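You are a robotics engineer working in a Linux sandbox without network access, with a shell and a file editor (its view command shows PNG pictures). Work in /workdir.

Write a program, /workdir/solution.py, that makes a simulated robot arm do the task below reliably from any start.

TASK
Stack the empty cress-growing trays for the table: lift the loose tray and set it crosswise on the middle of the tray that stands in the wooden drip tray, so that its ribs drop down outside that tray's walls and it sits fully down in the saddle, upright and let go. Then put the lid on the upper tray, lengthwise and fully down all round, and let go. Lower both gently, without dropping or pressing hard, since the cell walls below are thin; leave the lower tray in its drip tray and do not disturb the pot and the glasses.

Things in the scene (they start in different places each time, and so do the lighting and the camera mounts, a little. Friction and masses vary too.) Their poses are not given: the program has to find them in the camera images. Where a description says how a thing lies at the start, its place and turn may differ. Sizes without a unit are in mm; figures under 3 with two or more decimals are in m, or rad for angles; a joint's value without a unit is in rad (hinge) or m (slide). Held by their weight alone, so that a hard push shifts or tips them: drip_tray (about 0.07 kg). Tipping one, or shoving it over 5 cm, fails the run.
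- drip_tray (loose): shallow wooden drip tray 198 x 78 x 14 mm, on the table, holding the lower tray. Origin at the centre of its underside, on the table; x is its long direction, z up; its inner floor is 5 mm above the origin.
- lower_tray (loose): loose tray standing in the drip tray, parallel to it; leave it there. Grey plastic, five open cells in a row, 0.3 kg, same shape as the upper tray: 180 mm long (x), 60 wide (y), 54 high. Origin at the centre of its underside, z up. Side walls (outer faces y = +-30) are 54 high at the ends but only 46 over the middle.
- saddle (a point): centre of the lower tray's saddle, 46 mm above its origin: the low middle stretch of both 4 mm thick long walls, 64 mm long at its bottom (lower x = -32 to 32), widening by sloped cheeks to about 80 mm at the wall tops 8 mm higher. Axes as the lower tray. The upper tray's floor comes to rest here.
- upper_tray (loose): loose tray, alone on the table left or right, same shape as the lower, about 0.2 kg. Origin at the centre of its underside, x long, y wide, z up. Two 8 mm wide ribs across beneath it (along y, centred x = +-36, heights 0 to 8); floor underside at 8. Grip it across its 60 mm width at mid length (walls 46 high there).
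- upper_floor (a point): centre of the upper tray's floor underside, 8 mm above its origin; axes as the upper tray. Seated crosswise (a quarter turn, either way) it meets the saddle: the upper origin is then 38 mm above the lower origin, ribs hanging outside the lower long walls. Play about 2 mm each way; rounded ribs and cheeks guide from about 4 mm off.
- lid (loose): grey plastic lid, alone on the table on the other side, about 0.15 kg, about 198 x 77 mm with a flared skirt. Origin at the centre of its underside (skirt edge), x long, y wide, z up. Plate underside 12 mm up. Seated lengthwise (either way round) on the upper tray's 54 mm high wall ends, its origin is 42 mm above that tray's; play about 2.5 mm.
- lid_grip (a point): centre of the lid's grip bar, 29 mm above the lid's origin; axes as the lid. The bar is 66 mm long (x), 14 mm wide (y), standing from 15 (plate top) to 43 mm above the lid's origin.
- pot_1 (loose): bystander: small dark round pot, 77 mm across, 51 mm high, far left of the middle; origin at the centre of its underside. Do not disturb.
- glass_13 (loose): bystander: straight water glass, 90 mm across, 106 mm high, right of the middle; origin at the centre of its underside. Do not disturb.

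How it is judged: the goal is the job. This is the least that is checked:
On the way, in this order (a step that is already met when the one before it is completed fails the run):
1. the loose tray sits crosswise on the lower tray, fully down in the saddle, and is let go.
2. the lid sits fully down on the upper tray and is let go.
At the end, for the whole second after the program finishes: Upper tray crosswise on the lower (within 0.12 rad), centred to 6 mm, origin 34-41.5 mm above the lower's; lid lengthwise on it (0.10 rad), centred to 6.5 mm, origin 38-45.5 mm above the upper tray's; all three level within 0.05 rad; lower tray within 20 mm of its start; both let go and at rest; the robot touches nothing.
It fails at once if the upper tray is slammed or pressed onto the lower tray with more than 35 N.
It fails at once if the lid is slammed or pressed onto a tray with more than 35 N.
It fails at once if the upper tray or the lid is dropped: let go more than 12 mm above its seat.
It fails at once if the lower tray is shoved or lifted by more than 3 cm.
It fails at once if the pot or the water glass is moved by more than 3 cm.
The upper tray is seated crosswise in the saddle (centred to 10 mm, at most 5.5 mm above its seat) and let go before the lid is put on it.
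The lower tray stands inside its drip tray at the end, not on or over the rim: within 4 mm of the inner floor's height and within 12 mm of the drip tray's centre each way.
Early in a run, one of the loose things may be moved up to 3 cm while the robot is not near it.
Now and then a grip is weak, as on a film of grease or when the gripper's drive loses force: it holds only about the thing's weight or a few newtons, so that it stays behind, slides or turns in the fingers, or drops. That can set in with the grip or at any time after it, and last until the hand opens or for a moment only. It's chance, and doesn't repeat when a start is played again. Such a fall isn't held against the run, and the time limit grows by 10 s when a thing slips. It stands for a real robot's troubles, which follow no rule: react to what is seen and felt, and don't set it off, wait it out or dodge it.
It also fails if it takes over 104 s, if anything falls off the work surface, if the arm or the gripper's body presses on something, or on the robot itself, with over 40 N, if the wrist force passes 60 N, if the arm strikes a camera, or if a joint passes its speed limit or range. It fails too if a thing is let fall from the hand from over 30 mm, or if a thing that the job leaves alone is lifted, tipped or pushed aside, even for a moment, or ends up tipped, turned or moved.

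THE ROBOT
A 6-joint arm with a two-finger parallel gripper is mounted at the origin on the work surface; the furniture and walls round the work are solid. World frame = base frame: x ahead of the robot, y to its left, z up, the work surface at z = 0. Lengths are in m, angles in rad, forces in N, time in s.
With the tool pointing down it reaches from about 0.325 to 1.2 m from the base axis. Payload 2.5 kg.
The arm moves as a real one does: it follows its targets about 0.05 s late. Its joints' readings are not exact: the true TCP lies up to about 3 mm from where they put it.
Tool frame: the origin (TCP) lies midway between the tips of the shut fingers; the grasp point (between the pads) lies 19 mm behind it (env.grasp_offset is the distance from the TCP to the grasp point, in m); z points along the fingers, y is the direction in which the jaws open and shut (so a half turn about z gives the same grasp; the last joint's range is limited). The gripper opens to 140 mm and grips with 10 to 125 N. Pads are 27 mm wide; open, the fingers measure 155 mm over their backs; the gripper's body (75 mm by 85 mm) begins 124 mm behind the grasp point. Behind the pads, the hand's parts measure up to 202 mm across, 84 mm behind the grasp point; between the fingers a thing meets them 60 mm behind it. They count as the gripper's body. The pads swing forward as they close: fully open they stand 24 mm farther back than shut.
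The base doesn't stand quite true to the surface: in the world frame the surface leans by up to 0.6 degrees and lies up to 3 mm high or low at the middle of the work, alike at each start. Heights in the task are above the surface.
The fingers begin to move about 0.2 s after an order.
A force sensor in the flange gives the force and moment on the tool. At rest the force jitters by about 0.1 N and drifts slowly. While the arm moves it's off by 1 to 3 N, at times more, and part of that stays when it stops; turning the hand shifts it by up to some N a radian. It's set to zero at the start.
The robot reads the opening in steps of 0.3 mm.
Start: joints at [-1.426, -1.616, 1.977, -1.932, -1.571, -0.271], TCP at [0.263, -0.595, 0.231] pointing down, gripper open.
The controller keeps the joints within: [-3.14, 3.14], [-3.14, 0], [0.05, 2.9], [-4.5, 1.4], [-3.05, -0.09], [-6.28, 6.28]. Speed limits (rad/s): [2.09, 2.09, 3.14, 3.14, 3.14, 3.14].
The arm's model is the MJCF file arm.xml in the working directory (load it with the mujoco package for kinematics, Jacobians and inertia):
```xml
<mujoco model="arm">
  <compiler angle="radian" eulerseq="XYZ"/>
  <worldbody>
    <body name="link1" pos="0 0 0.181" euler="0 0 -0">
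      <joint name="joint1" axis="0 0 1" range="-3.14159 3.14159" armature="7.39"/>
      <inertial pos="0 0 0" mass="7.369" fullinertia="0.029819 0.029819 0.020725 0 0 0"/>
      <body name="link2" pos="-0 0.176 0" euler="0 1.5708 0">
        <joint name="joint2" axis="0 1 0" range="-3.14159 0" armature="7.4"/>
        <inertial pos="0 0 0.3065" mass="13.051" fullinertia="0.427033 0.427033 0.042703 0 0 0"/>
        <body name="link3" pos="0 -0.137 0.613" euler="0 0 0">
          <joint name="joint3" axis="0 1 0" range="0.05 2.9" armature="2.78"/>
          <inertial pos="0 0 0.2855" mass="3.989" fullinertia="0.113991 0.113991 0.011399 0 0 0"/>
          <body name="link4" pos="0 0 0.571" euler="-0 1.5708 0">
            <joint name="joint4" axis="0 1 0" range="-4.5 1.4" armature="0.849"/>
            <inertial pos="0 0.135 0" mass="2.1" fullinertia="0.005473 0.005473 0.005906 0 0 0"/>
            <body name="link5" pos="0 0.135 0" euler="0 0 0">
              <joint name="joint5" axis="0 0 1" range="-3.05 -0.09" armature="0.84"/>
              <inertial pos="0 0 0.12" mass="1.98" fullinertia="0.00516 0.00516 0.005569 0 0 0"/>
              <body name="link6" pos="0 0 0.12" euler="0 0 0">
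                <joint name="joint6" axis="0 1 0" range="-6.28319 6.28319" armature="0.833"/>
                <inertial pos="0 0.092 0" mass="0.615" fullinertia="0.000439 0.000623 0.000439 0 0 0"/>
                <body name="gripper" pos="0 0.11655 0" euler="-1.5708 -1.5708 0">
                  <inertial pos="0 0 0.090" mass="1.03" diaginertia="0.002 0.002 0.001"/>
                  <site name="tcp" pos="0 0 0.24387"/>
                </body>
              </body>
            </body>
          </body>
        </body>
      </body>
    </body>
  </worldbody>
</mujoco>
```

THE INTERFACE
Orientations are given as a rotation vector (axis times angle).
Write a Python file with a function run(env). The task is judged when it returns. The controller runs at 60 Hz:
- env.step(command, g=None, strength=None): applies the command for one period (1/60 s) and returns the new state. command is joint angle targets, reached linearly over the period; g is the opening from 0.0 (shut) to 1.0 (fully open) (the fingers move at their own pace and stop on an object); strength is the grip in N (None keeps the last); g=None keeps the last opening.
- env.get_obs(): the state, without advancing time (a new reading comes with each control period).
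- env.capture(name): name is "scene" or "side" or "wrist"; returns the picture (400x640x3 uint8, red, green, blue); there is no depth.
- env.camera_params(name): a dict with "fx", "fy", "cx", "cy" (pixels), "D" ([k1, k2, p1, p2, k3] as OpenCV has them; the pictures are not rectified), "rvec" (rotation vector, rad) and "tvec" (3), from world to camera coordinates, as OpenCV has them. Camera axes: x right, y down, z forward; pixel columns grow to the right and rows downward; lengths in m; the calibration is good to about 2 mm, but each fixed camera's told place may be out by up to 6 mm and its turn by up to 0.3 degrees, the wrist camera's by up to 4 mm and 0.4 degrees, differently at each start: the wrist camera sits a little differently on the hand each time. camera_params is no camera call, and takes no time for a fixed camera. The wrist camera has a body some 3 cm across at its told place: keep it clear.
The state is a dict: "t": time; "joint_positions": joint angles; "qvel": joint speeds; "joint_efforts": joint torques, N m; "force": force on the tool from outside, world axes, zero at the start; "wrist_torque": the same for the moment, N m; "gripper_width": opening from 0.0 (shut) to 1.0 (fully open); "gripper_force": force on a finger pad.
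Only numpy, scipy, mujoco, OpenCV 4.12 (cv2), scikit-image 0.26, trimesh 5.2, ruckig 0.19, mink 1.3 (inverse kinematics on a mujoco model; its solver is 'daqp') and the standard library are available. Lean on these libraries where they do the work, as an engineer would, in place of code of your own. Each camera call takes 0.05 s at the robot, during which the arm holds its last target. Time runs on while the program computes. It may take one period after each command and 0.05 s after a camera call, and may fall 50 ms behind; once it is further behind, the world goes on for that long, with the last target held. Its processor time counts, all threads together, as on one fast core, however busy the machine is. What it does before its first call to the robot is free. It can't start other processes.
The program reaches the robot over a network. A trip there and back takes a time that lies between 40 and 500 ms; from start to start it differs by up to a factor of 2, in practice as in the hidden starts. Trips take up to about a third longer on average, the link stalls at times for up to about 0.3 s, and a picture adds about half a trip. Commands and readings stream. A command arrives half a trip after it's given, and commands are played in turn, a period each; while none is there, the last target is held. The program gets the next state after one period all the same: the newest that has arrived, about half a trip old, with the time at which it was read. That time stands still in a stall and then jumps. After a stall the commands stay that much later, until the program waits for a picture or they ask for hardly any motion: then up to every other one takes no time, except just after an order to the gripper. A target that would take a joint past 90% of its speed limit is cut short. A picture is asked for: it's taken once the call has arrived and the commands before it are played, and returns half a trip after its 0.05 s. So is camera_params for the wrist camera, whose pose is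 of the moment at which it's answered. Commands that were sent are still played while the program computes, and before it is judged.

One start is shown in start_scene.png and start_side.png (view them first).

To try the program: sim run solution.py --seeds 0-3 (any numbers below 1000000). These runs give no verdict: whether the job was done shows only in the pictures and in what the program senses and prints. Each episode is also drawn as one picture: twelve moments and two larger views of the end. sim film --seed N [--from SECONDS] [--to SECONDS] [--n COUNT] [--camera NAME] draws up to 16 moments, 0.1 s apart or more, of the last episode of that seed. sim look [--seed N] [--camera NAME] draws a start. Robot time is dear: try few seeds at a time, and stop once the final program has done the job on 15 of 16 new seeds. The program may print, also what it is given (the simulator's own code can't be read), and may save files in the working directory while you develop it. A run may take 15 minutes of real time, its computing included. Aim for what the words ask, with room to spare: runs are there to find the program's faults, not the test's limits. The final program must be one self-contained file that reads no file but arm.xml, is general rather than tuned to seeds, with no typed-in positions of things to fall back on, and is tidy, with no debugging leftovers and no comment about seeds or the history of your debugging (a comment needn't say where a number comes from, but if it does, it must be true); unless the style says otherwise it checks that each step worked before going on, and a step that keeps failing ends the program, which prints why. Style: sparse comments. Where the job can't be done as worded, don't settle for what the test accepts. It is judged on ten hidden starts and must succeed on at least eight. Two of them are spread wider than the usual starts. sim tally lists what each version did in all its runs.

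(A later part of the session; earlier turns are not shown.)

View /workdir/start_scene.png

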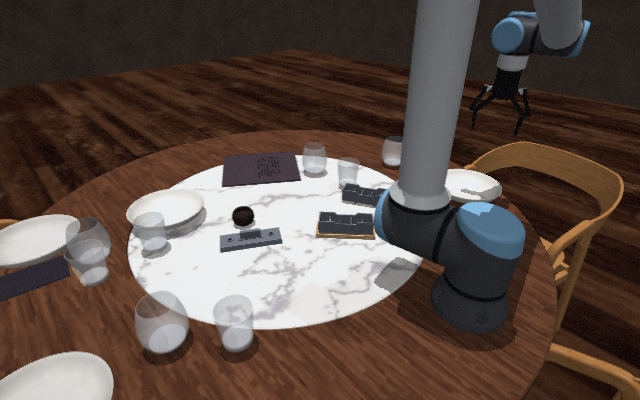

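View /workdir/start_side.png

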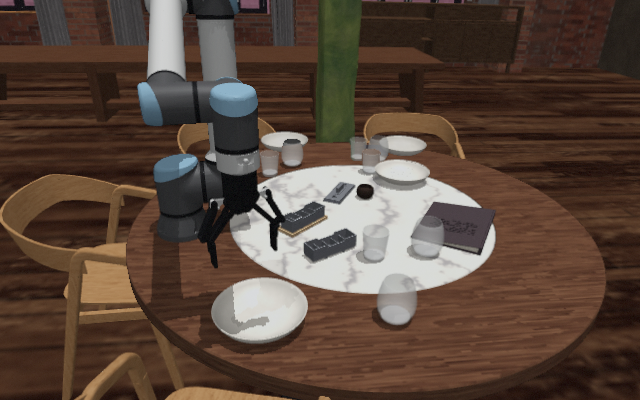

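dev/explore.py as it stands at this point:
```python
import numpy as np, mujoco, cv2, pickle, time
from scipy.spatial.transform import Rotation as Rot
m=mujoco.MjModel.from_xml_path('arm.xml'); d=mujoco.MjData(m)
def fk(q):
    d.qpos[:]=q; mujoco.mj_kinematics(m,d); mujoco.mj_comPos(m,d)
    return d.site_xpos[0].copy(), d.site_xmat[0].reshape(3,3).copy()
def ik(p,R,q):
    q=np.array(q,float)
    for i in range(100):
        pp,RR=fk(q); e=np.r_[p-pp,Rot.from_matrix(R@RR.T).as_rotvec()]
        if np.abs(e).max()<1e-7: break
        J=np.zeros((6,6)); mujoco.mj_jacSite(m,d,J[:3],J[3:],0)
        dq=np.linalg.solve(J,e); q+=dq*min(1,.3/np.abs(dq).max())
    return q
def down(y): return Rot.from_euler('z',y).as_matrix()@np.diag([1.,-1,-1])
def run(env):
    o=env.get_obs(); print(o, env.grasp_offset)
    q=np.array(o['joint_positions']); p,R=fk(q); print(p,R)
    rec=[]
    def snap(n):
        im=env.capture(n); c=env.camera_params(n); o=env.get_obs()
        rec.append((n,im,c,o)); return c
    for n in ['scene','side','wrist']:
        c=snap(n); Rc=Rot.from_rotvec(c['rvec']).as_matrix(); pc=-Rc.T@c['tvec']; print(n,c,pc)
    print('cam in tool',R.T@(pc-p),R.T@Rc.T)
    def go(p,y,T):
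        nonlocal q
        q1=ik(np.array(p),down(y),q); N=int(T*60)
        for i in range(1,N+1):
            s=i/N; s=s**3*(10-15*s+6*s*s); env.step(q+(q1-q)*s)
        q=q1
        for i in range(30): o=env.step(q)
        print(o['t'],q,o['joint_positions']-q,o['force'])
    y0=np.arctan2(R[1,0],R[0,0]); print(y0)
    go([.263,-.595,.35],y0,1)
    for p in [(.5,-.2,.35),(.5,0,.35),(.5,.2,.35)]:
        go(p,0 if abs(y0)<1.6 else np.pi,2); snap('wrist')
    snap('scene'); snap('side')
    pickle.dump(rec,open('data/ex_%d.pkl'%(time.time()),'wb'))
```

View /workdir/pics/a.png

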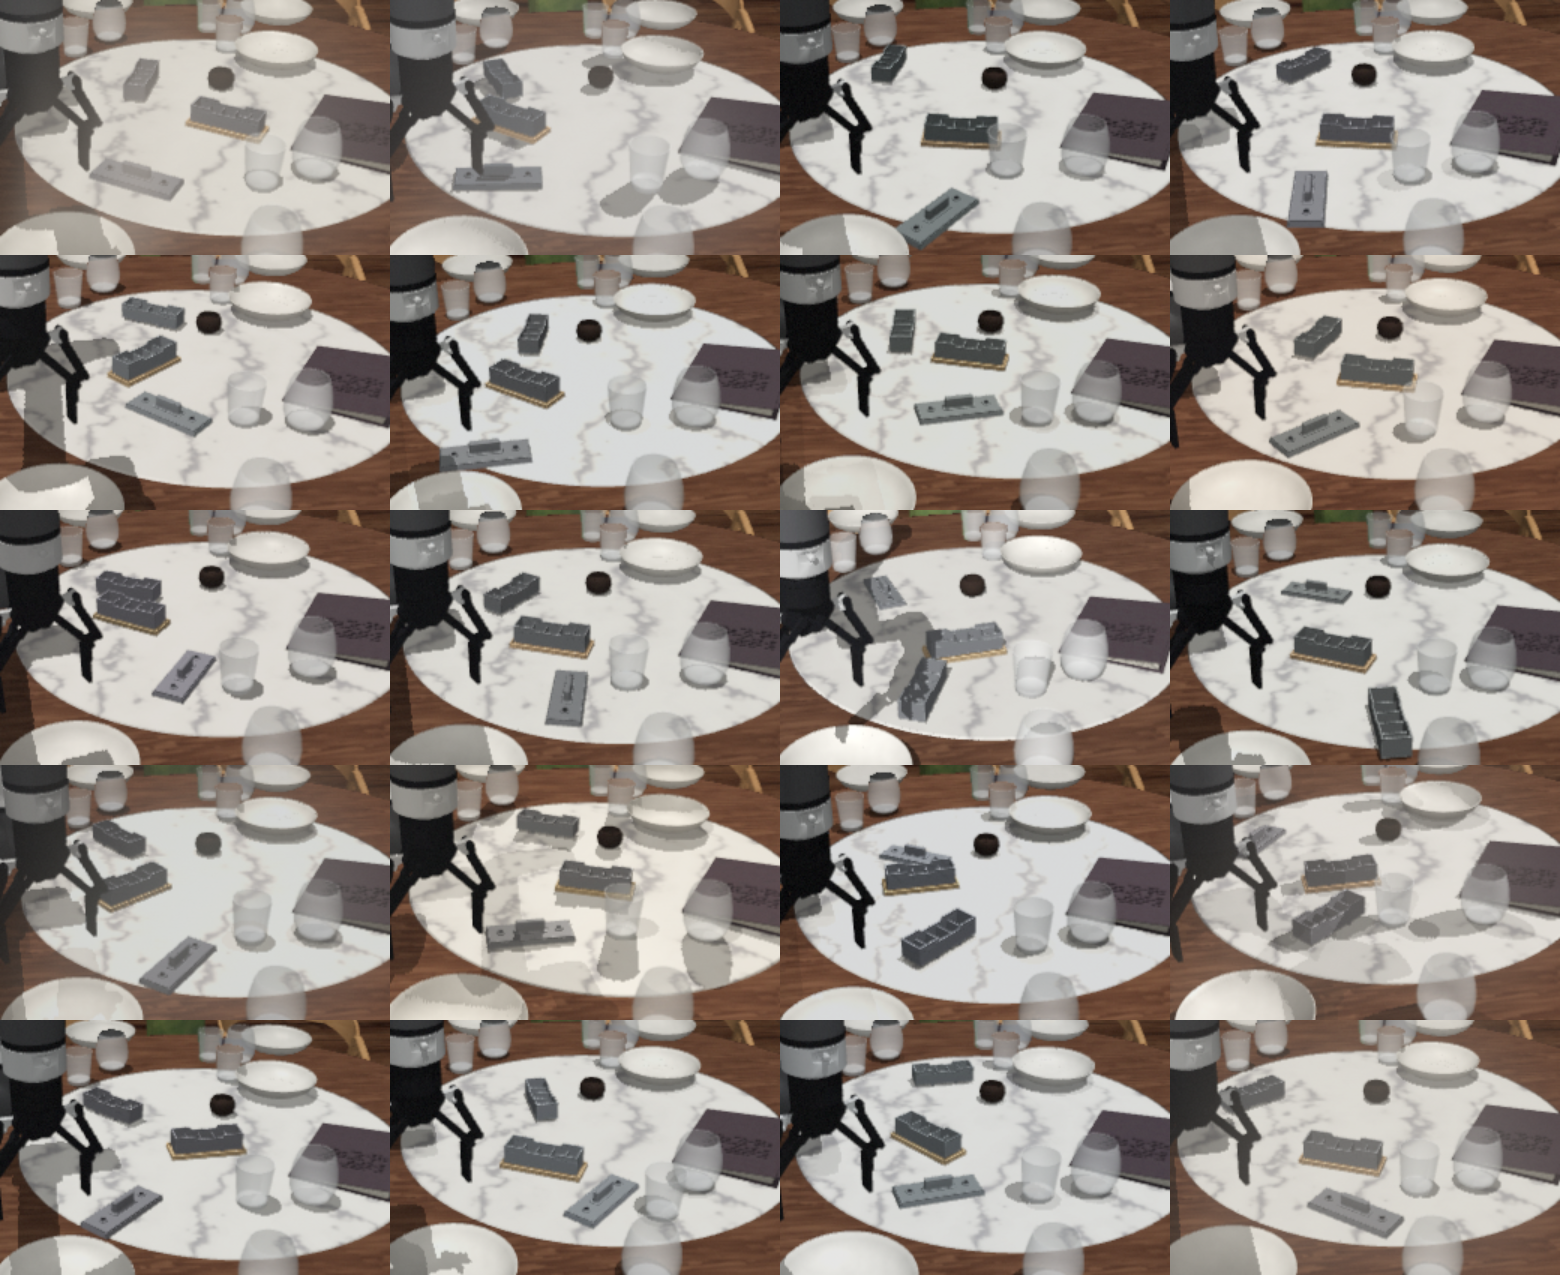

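```bash
cd /workdir; cat > dev/u.py <<'E'
import pickle,glob,cv2,numpy as np
from scipy.spatial.transform import Rotation as Rot
def K(c): return np.array([[c['fx'],0,c['cx']],[0,c['fy'],c['cy']],[0,0,1]])
def ray(c,uv):
    n=cv2.undistortPoints(np.array(uv,float).reshape(-1,1,2),K(c),c['D']).reshape(-1,2)
    R=Rot.from_rotvec(c['rvec']).as_matrix(); return -R.T@c['tvec'], np.c_[n,np.ones(len(n))]@R
def back(c,uv,z):
    o,r=ray(c,uv); return o+r*((z-o[2])/r[:,2:])
def proj(c,P): return cv2.projectPoints(np.array(P,float).reshape(-1,3),c['rvec'],c['tvec'],K(c),c['D'])[0].reshape(-1,2)
E
python -c "
from dev.u import *
r=pickle.load(open(glob.glob('data/ex*')[0],'rb'))
c=r[4][2]
for pts,z in [([(1153,396),(1271,340),(1388,283)],.012),([(845,209),(921,91),(960,30)],.017),([(160,617),(333,493)],.016),([(1232,135)],0),([(330,30)],0.03)]:
    P=back(c,(np.array(pts)+.5)/2.5-.5,z); d=P[-1]-P[0]; print(P,np.linalg.norm(d),np.arctan2(d[1],d[0]))
"
```

```text
[[ 0.51275753 -0.19807986  0.012     ]
 [ 0.54406235 -0.26229891  0.012     ]
 [ 0.57598498 -0.32625054  0.012     ]] 0.1429175685516353 -1.1125177396885593
[[ 0.61132022 -0.02606429  0.017     ]
 [ 0.67094633 -0.06480693  0.017     ]
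 [ 0.70123513 -0.08426444  0.017     ]] 0.10710717882913105 -0.5744609659418666
[[0.38505949 0.37180209 0.016     ]
 [0.45899827 0.25975407 0.016     ]] 0.13424493366225182 -0.987503619418602
[[ 0.65373929 -0.236973    0.        ]] 0.0 0.0
[[0.70103975 0.23592574 0.03      ]] 0.0 0.0
```

```bash
cd /workdir; python -c "
from dev.u import *
from dev.explore import fk
r=pickle.load(open(glob.glob('data/ex*')[0],'rb'))
for n,im,c,o in r:
  if n=='wrist':
    p,R=fk(o['joint_positions']);Rc=Rot.from_rotvec(c['rvec']).as_matrix(); pc=-Rc.T@c['tvec'];print(R.T@(pc-p)*1e3,Rot.from_matrix(R.T@Rc.T).as_rotvec(),o['t'])
print(back(r[4][2],[(1320/2.5,100/2.5),(1226/2.5,100/2.5),(1416/2.5,95/2.5)],.106))
print(back(r[3][2],[(349,35),(309,35),(389,35)],.106))
import mink,ruckig,inspect
print(inspect.signature(mink.solve_ik))
"
```

```text
[  70.56304329   -6.00617476 -224.16962341] [-0.16815631 -0.16779104  1.5645127 ] 0.8333
[  70.5574111    -5.98756587 -224.14137341] [-0.16819601 -0.16784574  1.56452588] 5.2417
[  70.56665637   -6.00527858 -224.114044  ] [-0.16822654 -0.1678847   1.56450912] 8.1167
[  70.55109783   -5.99393423 -224.14750294] [-0.16822723 -0.16783489  1.56449737] 11.0083
[[ 0.65402094 -0.23155631  0.106     ]
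 [ 0.65288731 -0.18874364  0.106     ]
 [ 0.65761704 -0.2760494   0.106     ]]
[[ 0.65593519 -0.23271988  0.106     ]
 [ 0.65585183 -0.18934479  0.106     ]
 [ 0.65625188 -0.27624111  0.106     ]]
(configuration: mink.configuration.Configuration, tasks: Sequence[mink.tasks.task.BaseTask], dt: float, solver: str, damping: float = 1e-12, safety_break: bool = False, limits: Optional[Sequence[mink.limits.limit.Limit]] = None, constraints: Optional[Sequence[mink.tasks.task.Task]] = None, **kwargs) -> numpy.ndarray
```

```bash
cd /workdir; cat > dev/explore2.py <<'E'
exec(open('dev/explore.py').read().split('def run')[0]) if False else None
E
python - <<'E'
h=open('/workdir/dev/explore.py').read().split('def run')[0]
open('/workdir/dev/explore2.py','w').write(h+'''
def run(env):
    o=env.get_obs(); q=np.array(o['joint_positions']); rec=[]; log=[]
    def step(q,**k):
        o=env.step(q,**k); log.append((q.copy(),o)); return o
    def snap(tag,n='wrist'):
        im=env.capture(n); c=env.camera_params(n); rec.append((tag,im,c,env.get_obs()))
    def go(p,y,T,w=25):
        nonlocal q
        q1=ik(np.array(p),down(y),q); N=int(T*60)
        for i in range(1,N+1):
            s=i/N; s=s**3*(10-15*s+6*s*s); step(q+(q1-q)*s)
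        q=q1
        for i in range(w): o=step(q)
    def grip(w,f=None):
        for i in range(80): o=step(q,g=w/.14,strength=f)
        print('grip',w,o['gripper_width']*140,o['gripper_force'],o['force'])
    U=np.array([.544,-.2623]);uy=-1.1125; L=np.array([.671,-.0648]);ly=-.5745; D=np.array([.422,.3158]);dy=-.9875
    go([.4,-.4,.3],uy,1.5,0)
    go([*U,.13],uy,1.5);snap('U')
    go([*U,.13],uy+1.57,1.5);snap('U')
    go([*U,.13],uy+3.14,1.5);snap('U')
    go([*L,.14],ly+1.57,1.5);snap('L')
    go([*L,.14],ly,1.5);snap('L')
    go([*L,.14],ly-1.57,1.5);snap('L')
    go([*D,.12],dy+1.57,2.5);snap('D')
    go([*D,.12],dy,1.5);snap('D')
    grip(.072);snap('g72');snap('g72s','scene')
    grip(.04);snap('g40')
    go([*D,.06],dy,1.);snap('D')
    go([*D,.02],dy,1.5);snap('D')
    grip(0,20);snap('Dg')
    go([*D,.06],dy,1.);snap('Dh')
    go([*D,.022],dy,1.)
    for z in np.arange(.0215,.016,-.0005):
        go([*D,z],dy,.1,25); o=log[-1][1]; print(z,fk(o['joint_positions'])[0][2],o['force'])
        if o['force'][2]>20:break
    grip(.04); go([*D,.16],dy,1.); grip(.072)
    go([*U,.16],uy,2.)
    go([*U,.06],uy,1.5);snap('U');snap('Us','side')
    for z in [.045,.038,.032,.028]:
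        go([*U,z],uy,.5,25); o=log[-1][1]; print(z,o['force'])
    snap('U');snap('Us','side')
    grip(0,20);snap('Ug')
    go([*U,.16],uy,1.5);snap('Uh')
    go([*L,.16],ly+1.57,2.5);snap('Uh')
    go([*L,.095],ly+1.57,1.5);snap('Uh')
    pickle.dump((rec,log),open('data/geo.pkl','wb'))
''')
E
sim run dev/explore2.py --seeds 0; python -c "
from dev.u import *
r,l=pickle.load(open('data/geo.pkl','rb'))
ims=[cv2.putText(x[1][...,::-1].copy(),'%d %s'%(i,x[0]),(5,20),0,.7,(0,0,255),2) for i,x in enumerate(r)]
ims+=[ims[0]*0]*(24-len(ims))
for k,n in enumerate('ab'): cv2.imwrite('pics/%s.png'%n,np.vstack([np.hstack(ims[i:i+3]) for i in range(12*k,12*k+12,3)]))
"
```

View /workdir/pics/a.png

View /workdir/pics/b.png

```text
seed 0: ran (61.83 s, 0.07 s of it while the program computed)
  peaks (forces smoothed over 0.04 s; joint_speed as a share of its limit): {'wrist_N': 29.03, 'joint_speed': 0.62}
  printed:
    grip 0.072 72.118 0.0 [-0.86798022 -0.05472232 -0.17739676]
    grip 0.04 40.102999999999994 0.0 [-0.69901868 -0.16339232 -0.26524051]
    grip 0 13.142999999999999 21.99911803007126 [-0.63505543  0.04066748  1.35678494]
    0.0215 0.021378622110020562 [-0.67564263 -0.0204429  -1.72866236]
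    0.020999999999999998 0.02088309798401153 [-0.6525691   0.16403764 -1.46477043]
    0.020499999999999997 0.02036024105355036 [-0.85333001  0.02678965 -1.47083447]
    0.019999999999999997 0.020082161727086906 [-2.92749519 -0.69874025  4.31350982]
    0.019499999999999997 0.019991971213943527 [-7.03663617 -2.14365901 15.25664052]
    0.018999999999999996 0.019864115548750172 [-10.5473911   -3.42009829  26.65596371]
    grip 0.04 40.102999999999994 0.0 [-0.92052032  0.06106429  0.31570184]
    grip 0.072 72.118 0.0 [-0.81452913  0.69172754  0.03618309]
    0.045 [-0.39551472  0.17630382  0.28279043]
    0.038 [-0.31740063  0.02623291  0.60284576]
    0.032 [0.10455385 0.39689165 0.69266171]
    0.028 [-0.14703552 -0.09372793  0.19721344]
    grip 0 58.974999999999994 19.960443377494812 [-0.53384258  0.46340976  3.89418876]
seed 0 drawn, picture: /workdir/pics/film_2_0.png
1 run
```

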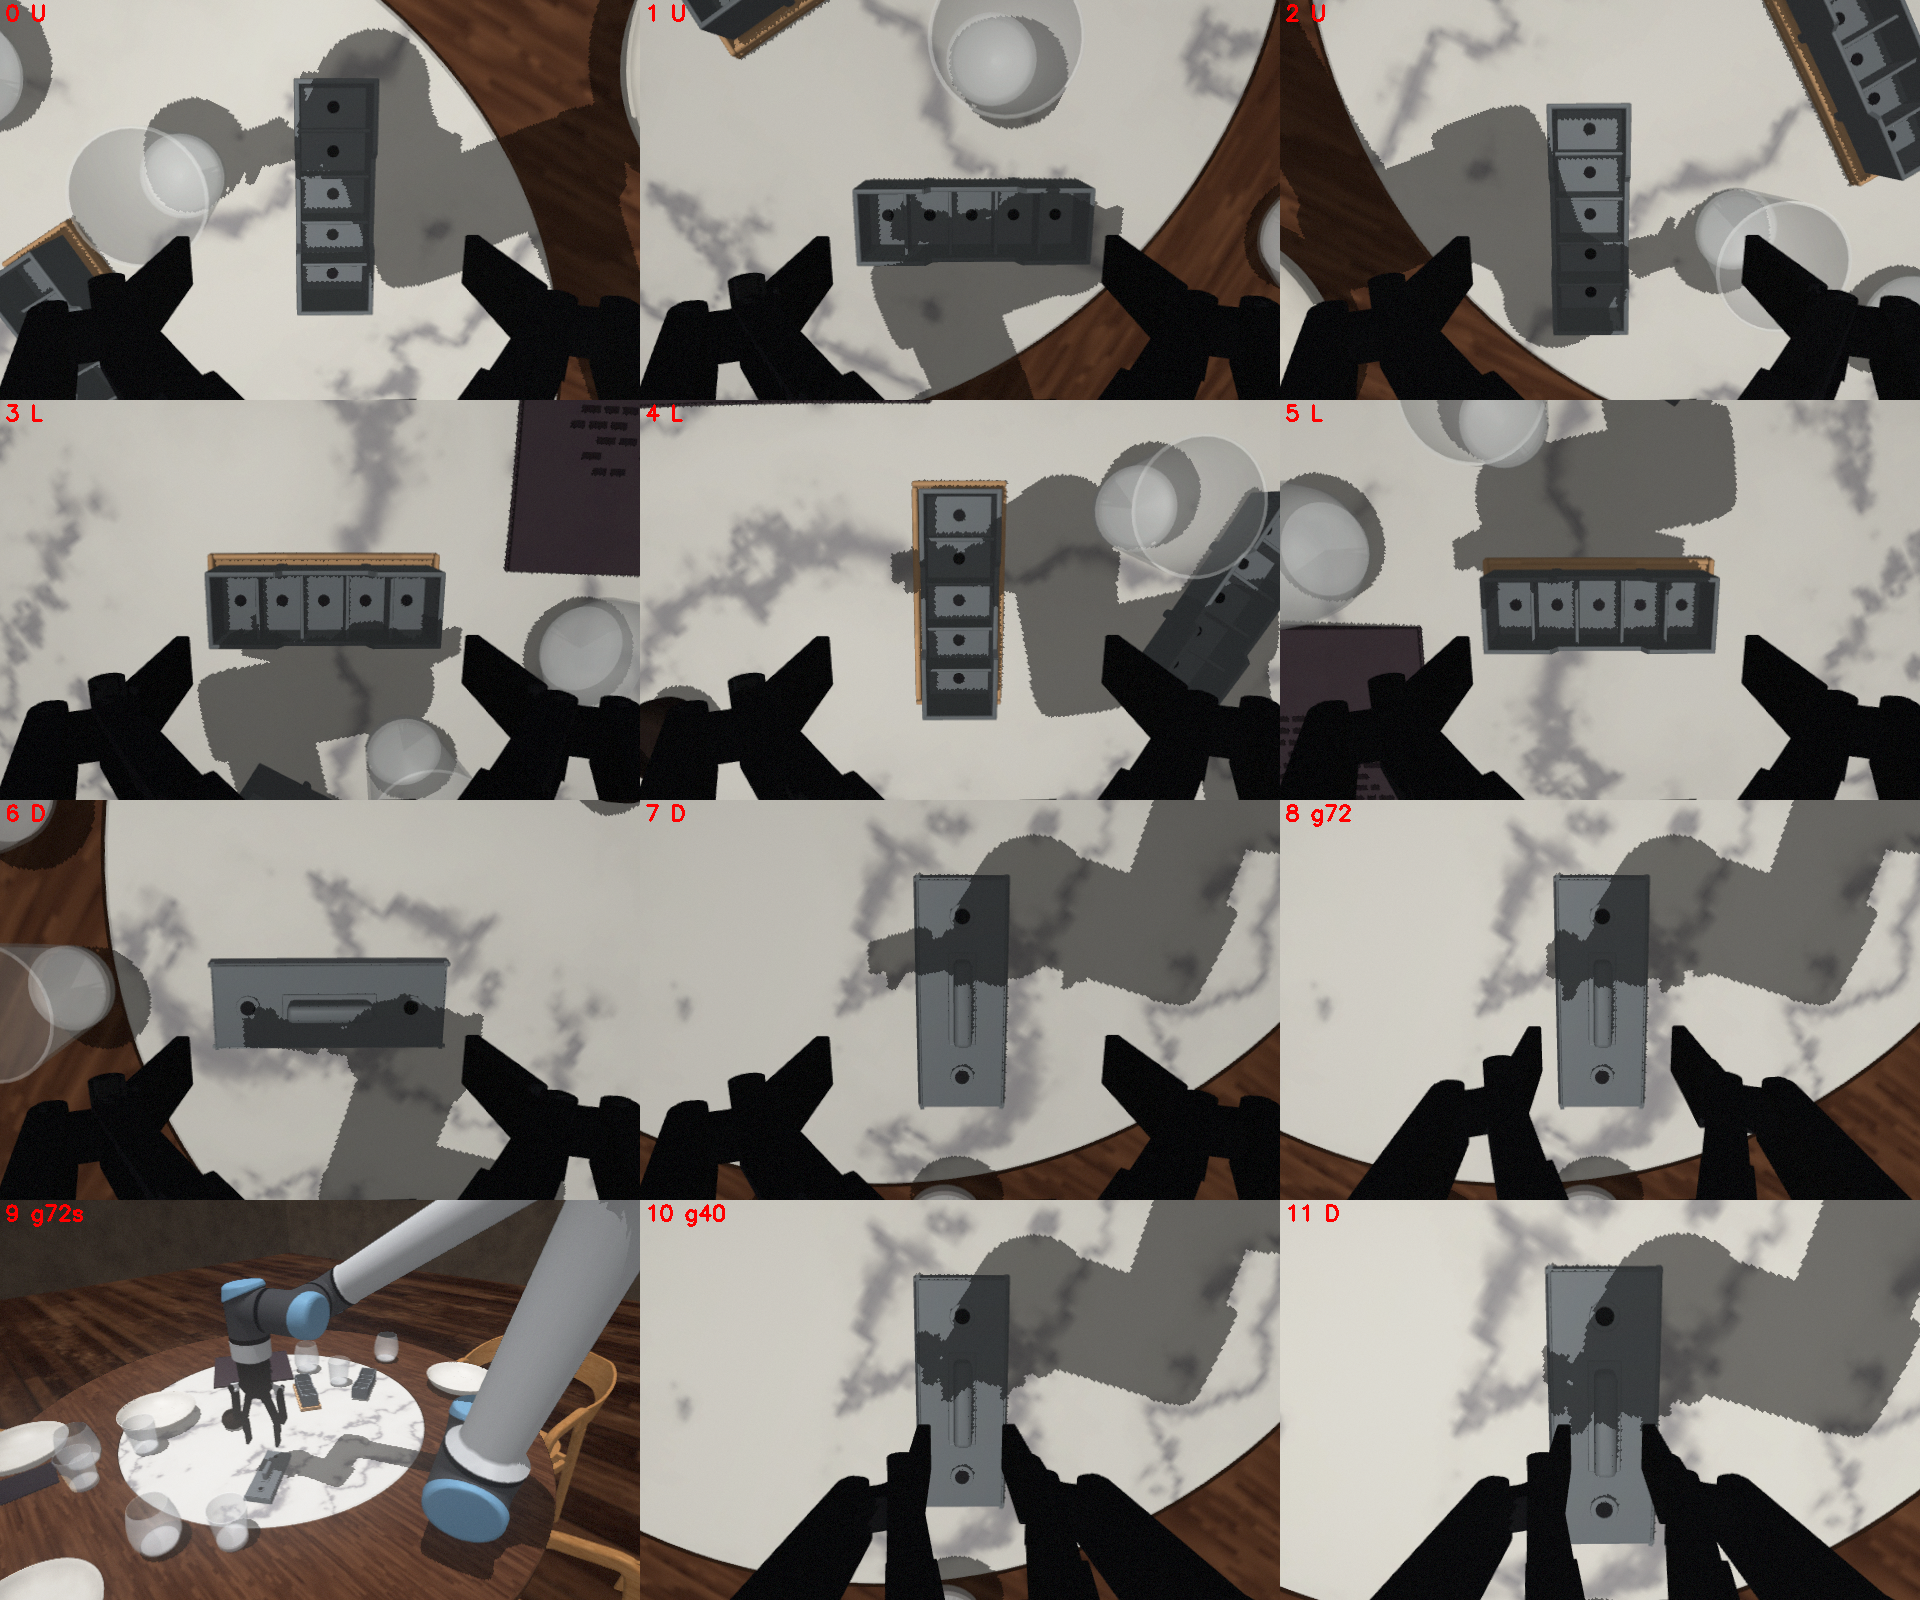

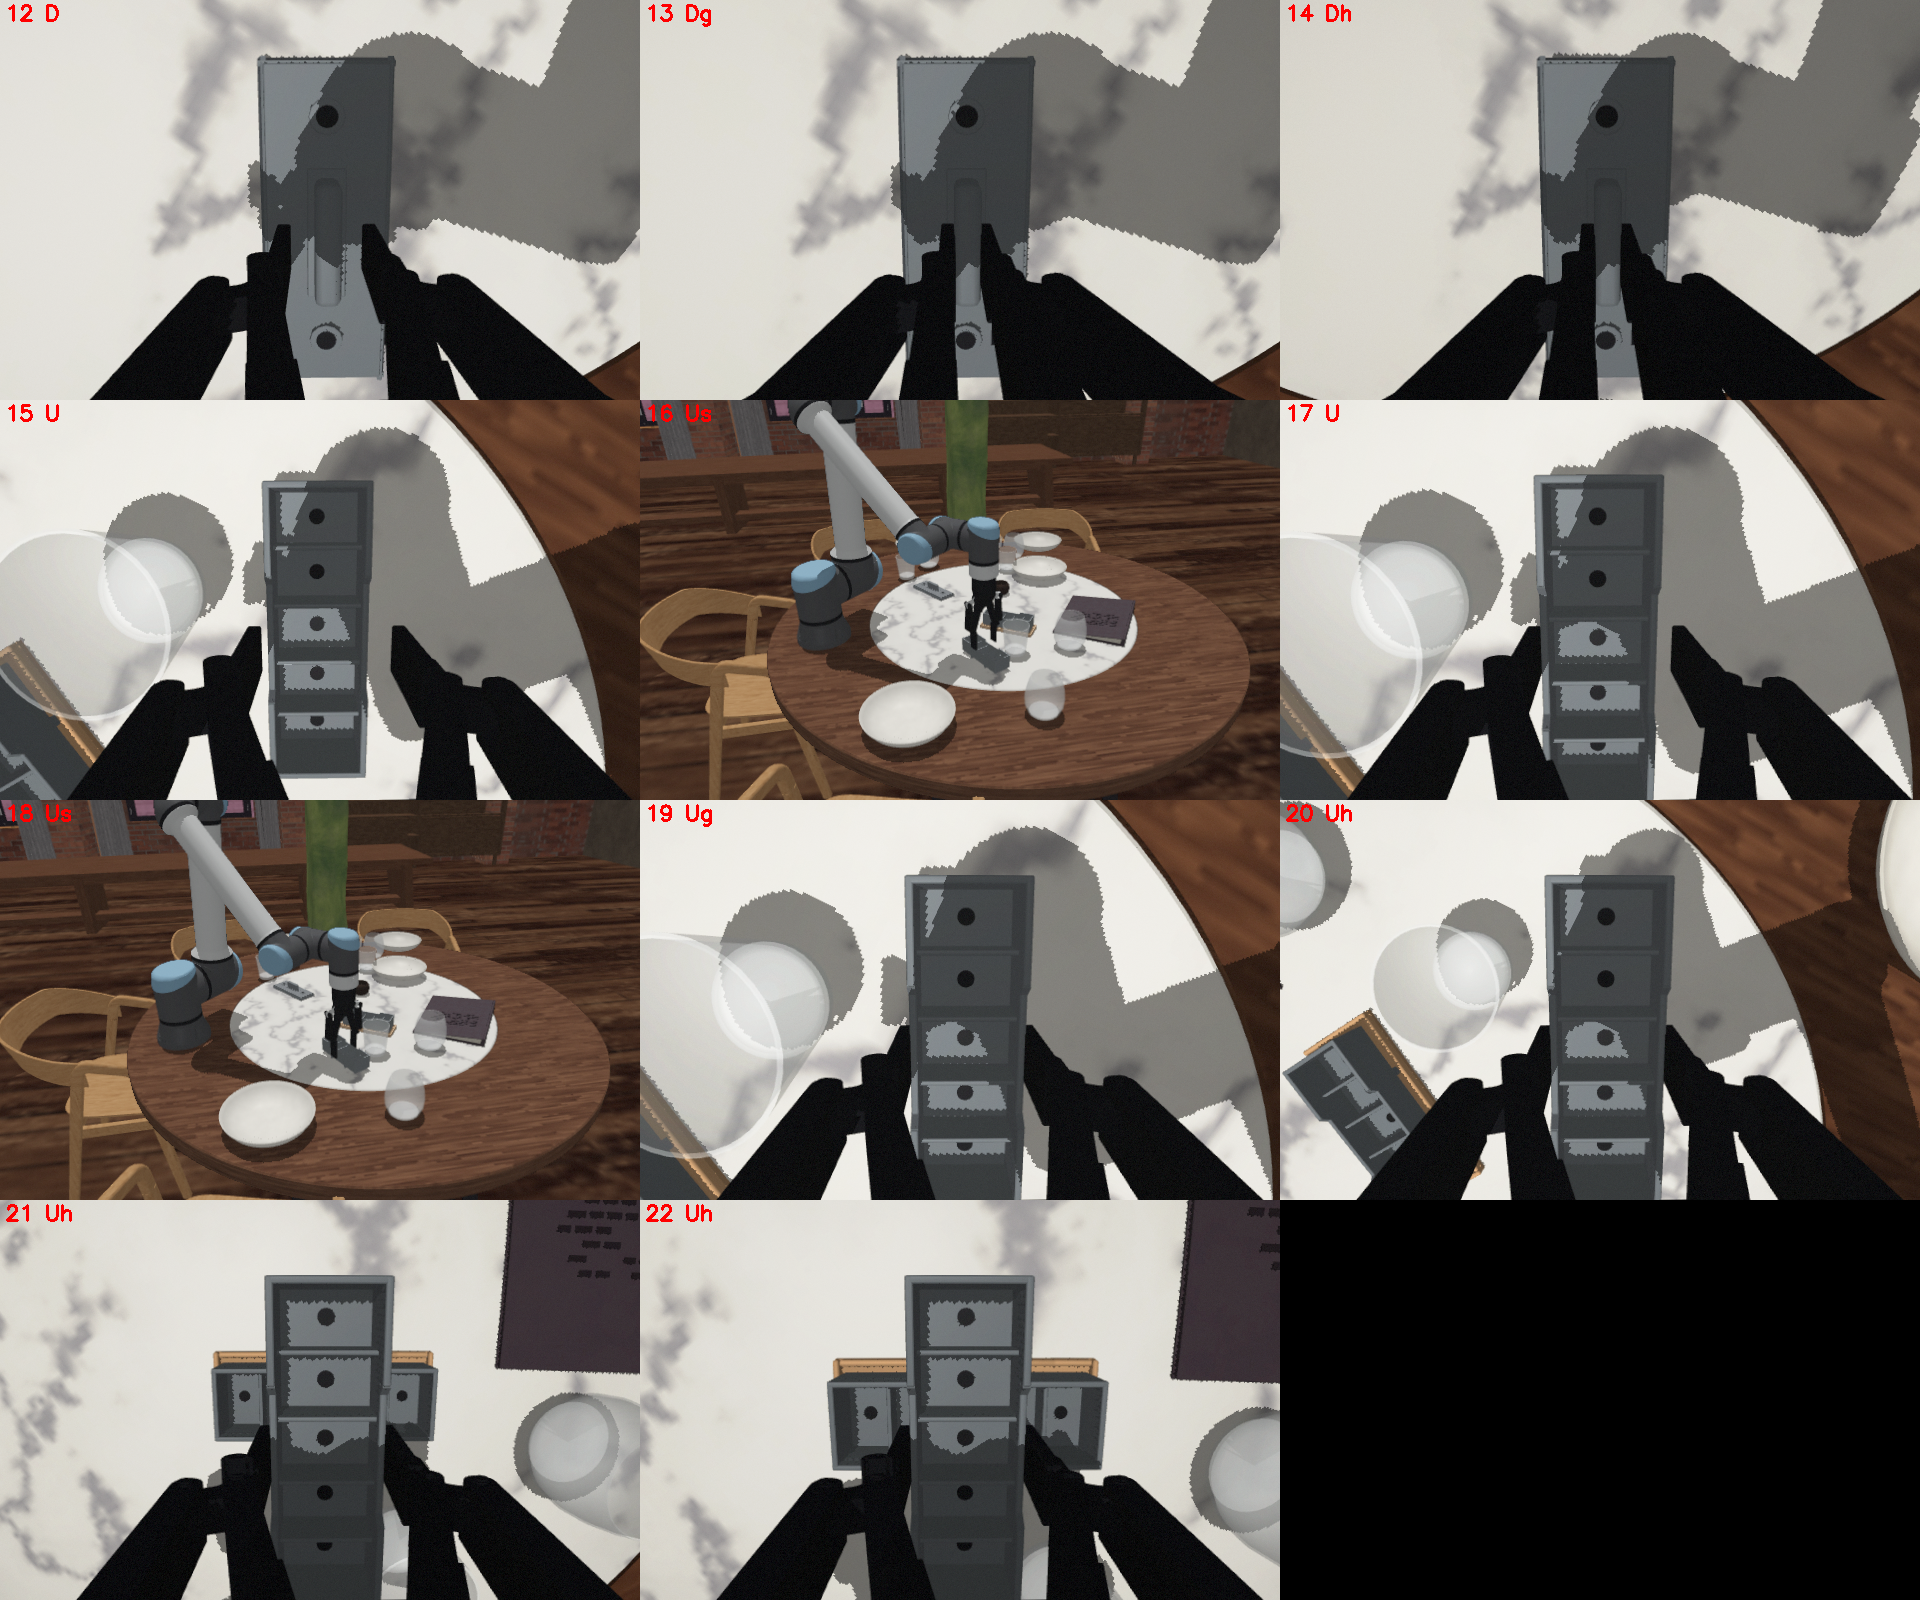

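```bash
cd /workdir; python -c "
from dev.u import *
r,l=pickle.load(open('data/geo.pkl','rb'))
f=lambda i,a,b,c,d:cv2.resize((255*(r[i][1][a:b,c:d,::-1]/255.)**.7).astype('uint8'),None,fx=3.5,fy=3.5,interpolation=cv2.INTER_NEAREST)
cv2.imwrite('pics/a.png',np.hstack([f(14,40,400,240,410),f(22,40,400,180,480)]))
cv2.imwrite('pics/b.png',np.vstack([f(6,140,270,190,470),f(3,140,270,190,470),f(1,160,290,190,470)]))
print(r[20][1][105:130,326].tolist()); print(r[20][1][100:105,300:310,1])
"
```

View /workdir/pics/a.png

View /workdir/pics/b.png

```text
[[69, 71, 75], [69, 73, 75], [55, 59, 59], [29, 29, 30], [18, 21, 22], [22, 21, 24], [24, 27, 28], [23, 23, 25], [24, 22, 24], [19, 20, 23], [21, 19, 22], [21, 22, 24], [24, 25, 25], [25, 23, 26], [18, 17, 17], [24, 25, 24], [24, 24, 25], [19, 18, 19], [28, 27, 28], [26, 23, 22], [50, 51, 53], [67, 69, 71], [65, 68, 69], [68, 72, 71], [68, 71, 71]]
[[119  71  73  71  72  71  74  68  72  71]
 [108  72  73  71  72  72  69  73  72  70]
 [140 109 110  72  70  70  74  71  70  69]
 [142 142 139  72  75  71  71  73  72  70]
 [142 144 115  71  72  72  72  72  73  72]]
```

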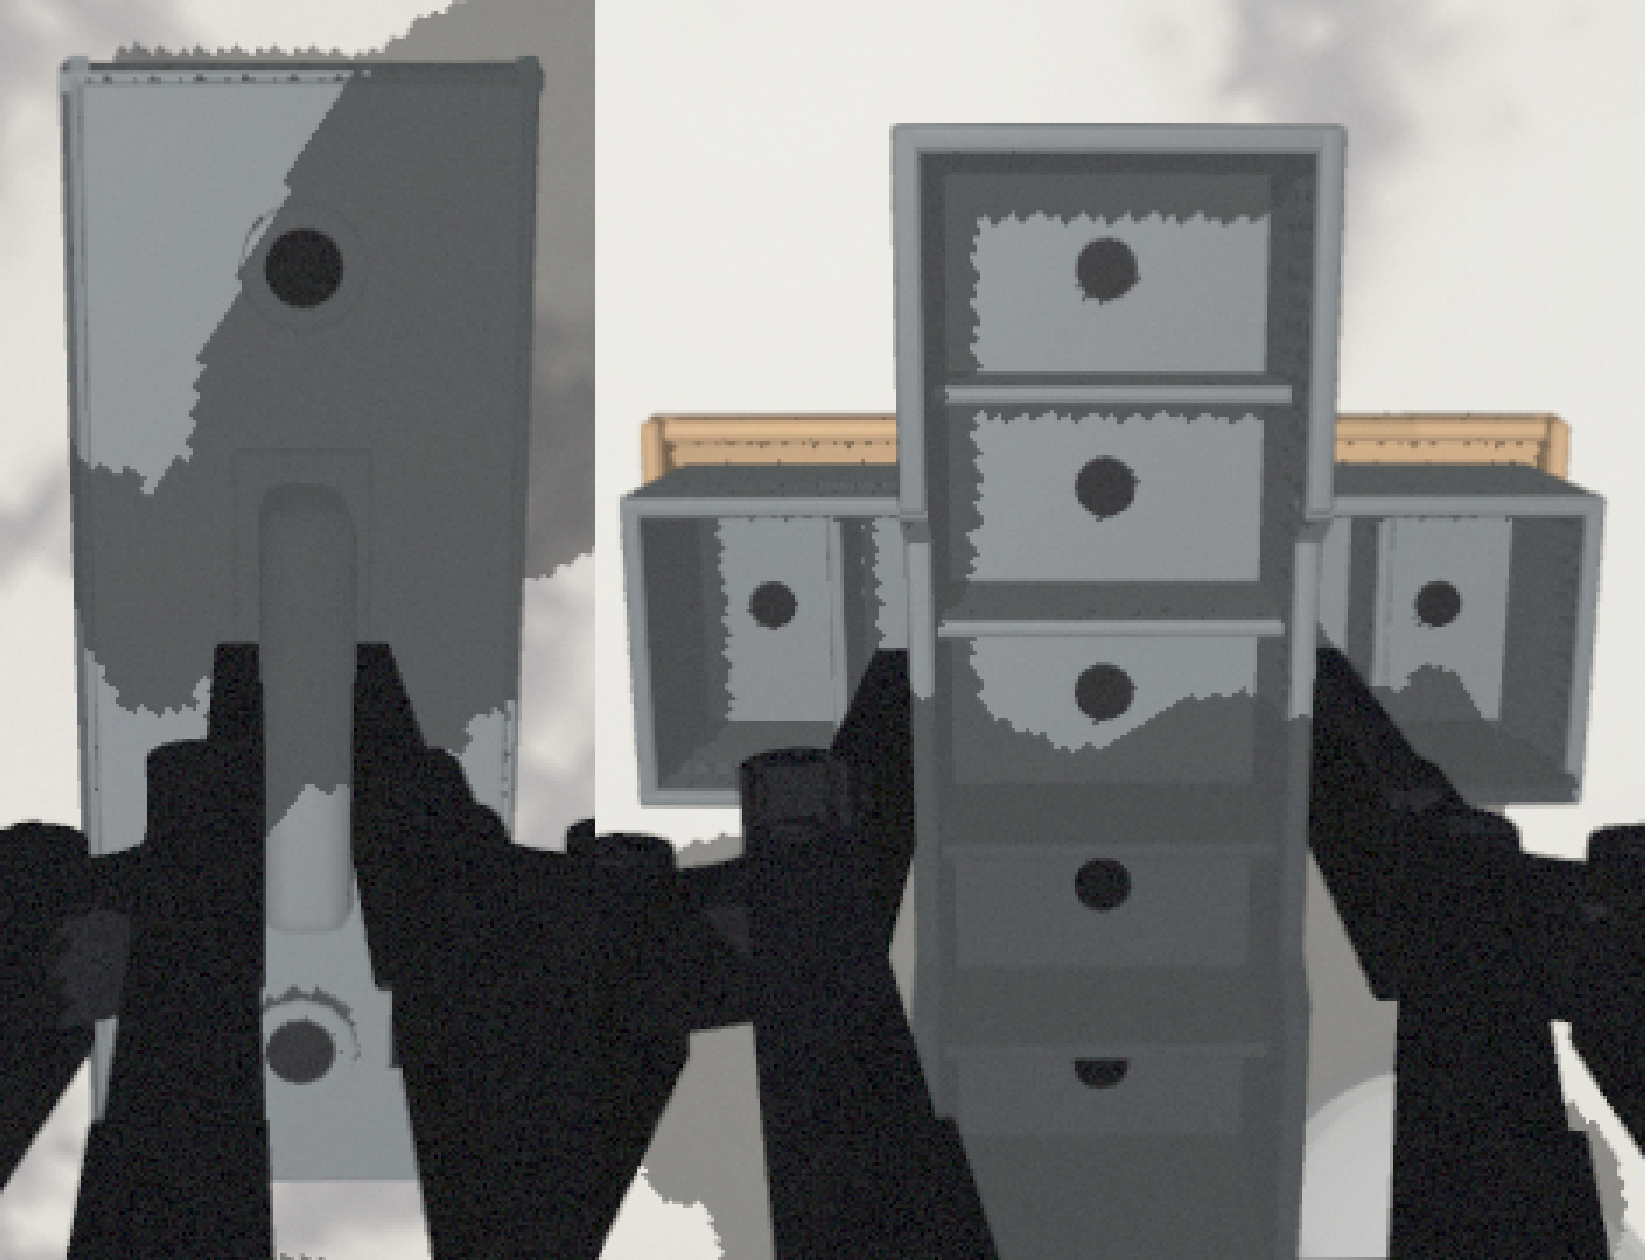

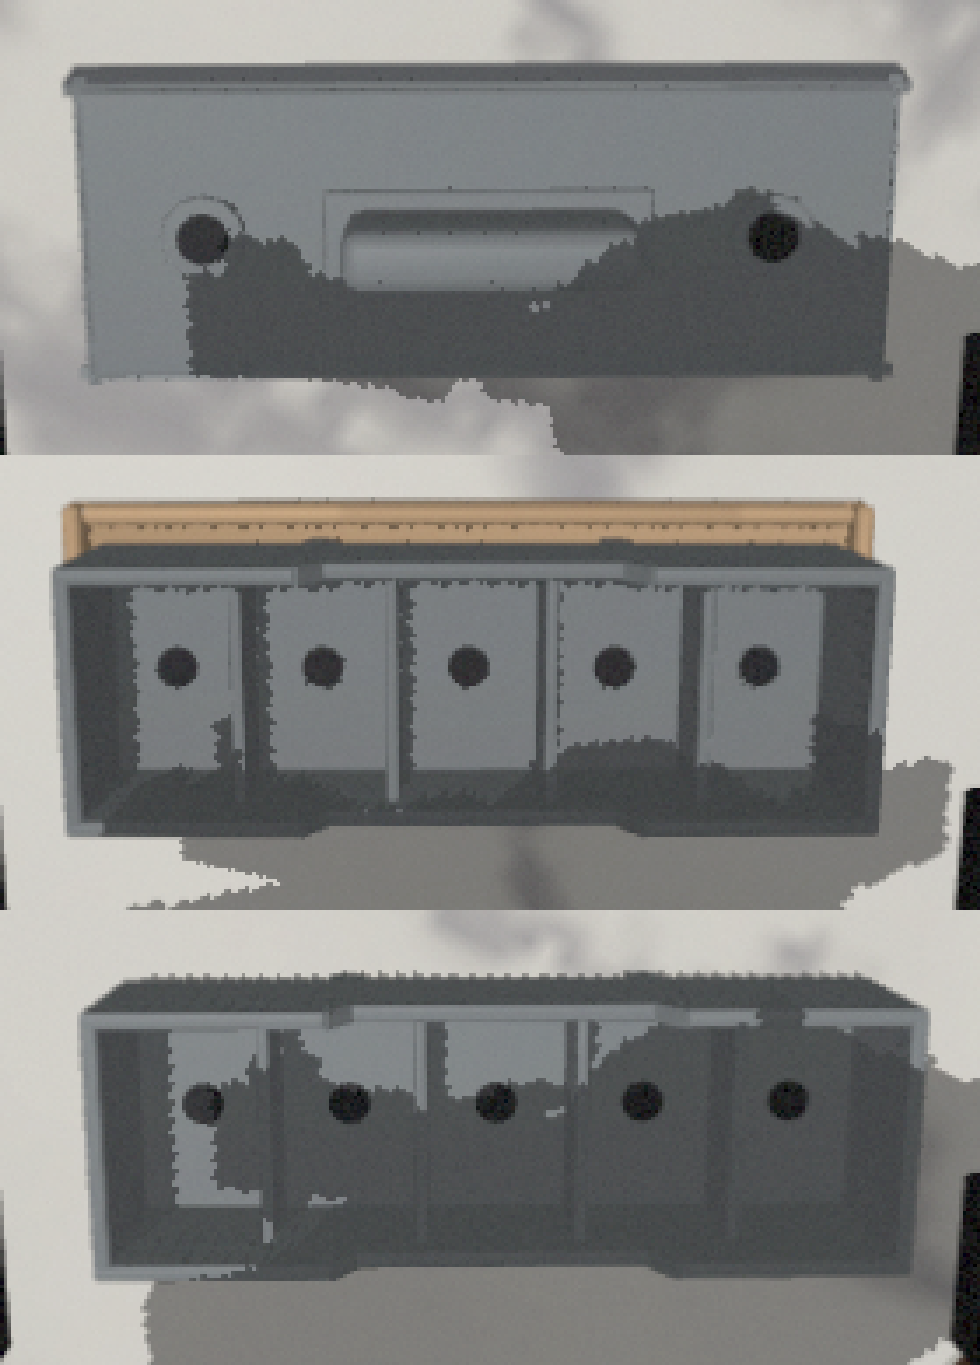

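```bash
cd /workdir; cat > dev/vis.py <<'E'
import itertools
from collections import namedtuple

import cv2
import mink
import mujoco
import numpy as np
import ruckig
from scipy.optimize import least_squares
from scipy.spatial.transform import Rotation

cv2.setNumThreads(1)


class Failed(Exception):
    pass


def pose(xyz=(0, 0, 0), rotvec=(0, 0, 0)):
    T = np.eye(4)
    T[:3, :3] = cv2.Rodrigues(np.array(rotvec, float))[0]
    T[:3, 3] = xyz
    return T


def level(xyz, yaw):
    return pose(xyz, (0, 0, yaw))


def nudged(T, d):
    return T @ pose(d[:3], d[3:])


def apply(T, points):
    return points @ T[:3, :3].T + T[:3, 3]


def yaw_of(T):
    return np.arctan2(T[1, 0], T[0, 0])


def tilt_of(T):
    return np.arccos(min(1.0, abs(T[2, 2])))


inv = np.linalg.inv
FLIP = pose(rotvec=(np.pi, 0, 0))


# ---------------------------------------------------------------- vision

class Shape:
    """Edge samples of a part: the rims of its dark holes and its top outline."""

    def __init__(self, hole_x, hole_z, hole_r, half_x, half_y, top_z, skip_x):
        self.holes = np.array([(x, 0, hole_z) for x in hole_x])
        self.hole_r = hole_r
        a = np.linspace(0, 2 * np.pi, 16, endpoint=False)
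        ring = np.c_[np.cos(a), np.sin(a), 0 * a]
        rows = [(h + hole_r * n, n, i) for i, h in enumerate(self.holes) for n in ring]
        for s in (-1, 1):
            rows += [((s * half_x, y, top_z), (s, 0, 0), -1) for y in np.linspace(-0.8, 0.8, 10) * half_y]
            rows += [((x, s * half_y, top_z), (0, s, 0), -1)
                     for x in np.linspace(-0.92, 0.92, 28) * half_x if abs(x) > skip_x]
        self.points, self.normals, self.hole_id = (np.array(c) for c in zip(*rows))
        self.tangents = np.cross((0, 0, 1), self.normals)
        self.on_hole = self.hole_id >= 0


TRAY = Shape(0.035 * np.arange(-2, 3), 0.012, 0.005, 0.090, 0.030, 0.054, 0.042)
LID = Shape((-0.066, 0.066), 0.017, 0.006, 0.097, 0.037, 0.014, 0.0)

View = namedtuple("View", "rgb grey hand")
Fit = namedtuple("Fit", "pose holes outline")


class Eye:
    """The wrist camera."""

    def __init__(self, params, hand):
        self.K = np.array([[params["fx"], 0, params["cx"]], [0, params["fy"], params["cy"]], [0, 0, 1]])
        self.maps = cv2.initUndistortRectifyMap(self.K, np.array(params["D"]), None, self.K, (640, 400), cv2.CV_32FC1)
        self.mount = inv(pose(params["tvec"], params["rvec"]) @ hand)

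    def view(self, image, hand):
        rgb = cv2.remap(image, *self.maps, cv2.INTER_CUBIC, borderMode=cv2.BORDER_REPLICATE).astype(np.float32)
        return View(rgb, cv2.GaussianBlur(rgb.mean(axis=2), (0, 0), 0.6), hand)

    def project(self, view, points, mount=None):
        camera = view.hand @ (self.mount if mount is None else mount)
        p = (points - camera[:3, 3]) @ camera[:3, :3] @ self.K.T
        return p[:, :2] / p[:, 2:]

    def edges(self, view, shape, T, reach):
        """Search across each model edge; gives the indices found, their pixels and normals."""
        uv = self.project(view, apply(T, shape.points))
        t = self.project(view, apply(T, shape.points + 1e-3 * shape.tangents)) - uv
        t /= np.linalg.norm(t, axis=1, keepdims=True)
        n = np.c_[-t[:, 1], t[:, 0]]
        s = np.arange(-reach - 1, reach + 1.01, 0.5)
        at = (uv[:, None] + s[:, None] * n[:, None]).astype(np.float32)
        profile = cv2.remap(view.grey, at, None, cv2.INTER_LINEAR, borderMode=cv2.BORDER_REPLICATE)
        slope = profile[:, 2:] - profile[:, :-2]
        slope = np.where(shape.on_hole[:, None], slope, np.abs(slope))
        mid = slope[:, 1:-1]
        peak = (mid >= slope[:, :-2]) & (mid > slope[:, 2:]) & (mid > 3.5)
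        merit = peak * np.sqrt(np.abs(mid)) * np.exp(-0.5 * (s[2:-2] / reach) ** 2)
        inside = ((uv > 3) & (uv < (636, 396))).all(axis=1)
        i = np.flatnonzero(peak.any(axis=1) & inside)
        k = merit[i].argmax(axis=1)
        a, b, c = slope[i, k], slope[i, k + 1], slope[i, k + 2]
        shift = s[k + 2] + 0.25 * (a - c) / (a - 2 * b + c)
        return i, uv[i] + shift[:, None] * n[i], n[i]

    def misfit(self, view, shape, T, found, mount=None):
        i, uv, n = found
        return ((self.project(view, apply(T, shape.points[i]), mount) - uv) * n).sum(axis=1)
E
cat > dev/geo.py <<'E'
import sys; sys.path.insert(0,'.')
from dev.vis import *
import pickle
from dev.explore import fk
def H(o):
    p,R=fk(o['joint_positions']);T=np.eye(4);T[:3,:3]=R;T[:3,3]=p;return T
r,l=pickle.load(open('data/geo.pkl','rb'))
eye=Eye(r[0][2],H(r[0][3]))
V={i:eye.view(x[1],H(x[3])) for i,x in enumerate(r)}
G=[(0,[0,1,2,15,17],level([.544,-.2623,0],-1.1125)),(0,[3,4,5],level([.671,-.0648,.005],-.5745)),(1,[6,7,10,11,12],level([.422,.3158,0],-.9875))]
from dev.u import back
# hand-picked hole pixels for a first guess
px={0:[(333,106),(333,151),(333,193),(332,234),(332,273)],1:[(247,215),(290,215),(331,214),(373,214),(415,214)],2:[(309,128),(309,172),(310,213),(310,254),(310,292)],
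3:[(240,200),(282,200),(323,200),(365,200),(407,200)],4:[(319,115),(319,158),(319,200),(319,240),(319,278)],5:[(235,205),(277,205),(319,205),(360,205),(401,205)],6:[(247,208),(411,208)],7:[(322,116),(322,277)],11:[(324,116),(324,310)]}
def shapes(g): return [Shape(g[0]*np.arange(-2,3),g[1],g[2],g[3],g[4],.054,.042),Shape((-g[5],g[5]),.017,g[6],g[7],g[8],g[9],0)]
g0=np.array([.035,.012,.005,.09,.03,.066,.006,.097,.037,.014])
def un(x):
    return nudged(eye.mount,x[:6]),[nudged(G[k][2],x[6+6*k:12+6*k]) for k in range(3)],shapes(g0+x[24:34])
def pri(x): return np.r_[x[:3]/.003,x[3:6]/.005,x[[9,10,15,16,21,22]]/.01,x[24:]/.01,x[[8,14,20]]/.005]*.3
def f0(x):
    M,T,S=un(x);e=[]
    for k,(s,vs,_) in enumerate(G):
        for v in vs:
            if v in px:
                p=cv2.undistortPoints(np.array(px[v],float)[:,None],eye.K,r[0][2]['D'],P=eye.K)[:,0]
                u=eye.project(V[v],apply(T[k],S[s].holes),M)
                if np.abs(u-p).sum()>np.abs(u-p[::-1]).sum(): p=p[::-1]
                e.append((u-p).ravel())
    return np.concatenate(e+[pri(x)])
x=least_squares(f0,np.zeros(34),x_scale=.001).x
told=eye.mount
for reach in (4,3,2,2,2):
    M,T,S=un(x); eye.mount=M
    F=[(k,v,eye.edges(V[v],S[s],T[k],reach)) for k,(s,vs,_) in enumerate(G) for v in vs]; eye.mount=told
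    def f(x,sep=False):
        M,T,S=un(x); e=[eye.misfit(V[v],S[G[k][0]],T[k],fo,M) for k,v,fo in F]
        return e if sep else np.concatenate(e+[pri(x)])
    x=least_squares(f,x,x_scale=.001,loss='cauchy',f_scale=.4).x
np.set_printoptions(precision=2,suppress=True)
print('cam',x[:6]*1e3,'geo',(g0+x[24:])*1e3);print(x[6:24].reshape(3,6)*1e3)
M,T,S=un(x);ims=[]
for (k,v,fo),e in zip(F,f(x,1)):
    s=S[G[k][0]];h=s.on_hole[fo[0]]; print(v,len(e),np.median(abs(e[h])),np.median(abs(e[~h])), [round(float(np.median(e[~h&((s.normals[fo[0]]@n)>.9)])),2) for n in ([1,0,0],[-1,0,0],[0,1,0],[0,-1,0])])
E
python dev/geo.py
```

```text
cam [-2.43 -2.63  0.38  1.92  5.43  1.06] geo [35.76 12.67  5.04 90.65 30.13 66.47  6.03 99.99 38.82  2.46]
[[ 8.72 -9.59  0.58  2.28 -0.78  3.62]
 [ 2.17  1.98  0.68 -0.52 -3.99 -0.77]
 [ 6.07 -0.13  0.89  2.38 13.12  2.66]]
0 128 0.1307651288538993 0.19707773614039228 [-0.31, 0.06, -0.38, -0.06]
1 126 0.08593731461220519 0.10013931452196051 [0.11, -0.07, 0.07, 0.03]
2 128 0.08201862842640961 0.11867160670368823 [0.09, -0.1, -0.1, -0.26]
15 5 0.3472275651687134 0.06548042645938038 [nan, nan, -0.01, nan]
17 9 1.383107028166187 1.1978520690460155 [1.16, nan, nan, -1.23]
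3 128 0.0800693063491818 0.07848122159662259 [0.03, 0.05, 0.05, 0.11]
4 128 0.12605729798636428 0.5407188026716445 [0.72, -0.07, 0.42, -0.12]
5 125 0.13703794029188415 0.09199705271811426 [-0.0, 0.02, 0.04, 0.41]
6 107 0.277853872735978 0.39578747310076134 [0.01, 2.01, -0.43, -0.27]
7 108 0.1200947101611726 0.12284456183846124 [0.43, -0.08, 0.09, 0.04]
10 95 0.1336897312604011 0.14491617368100806 [0.44, -0.08, 0.03, 0.03]
11 89 0.1126876801055415 0.27543110882198607 [0.22, -1.49, 0.06, 0.08]
12 80 0.07372438251896152 0.267292460369389 [0.25, 1.13, 0.01, 0.05]
numpy/_core/fromnumeric.py:3860: RuntimeWarning: Mean of empty slice.
  return _methods._mean(a, axis=axis, dtype=dtype,
numpy/_core/_methods.py:144: RuntimeWarning: invalid value encountered in scalar divide
  ret = ret.dtype.type(ret / rcount)
```

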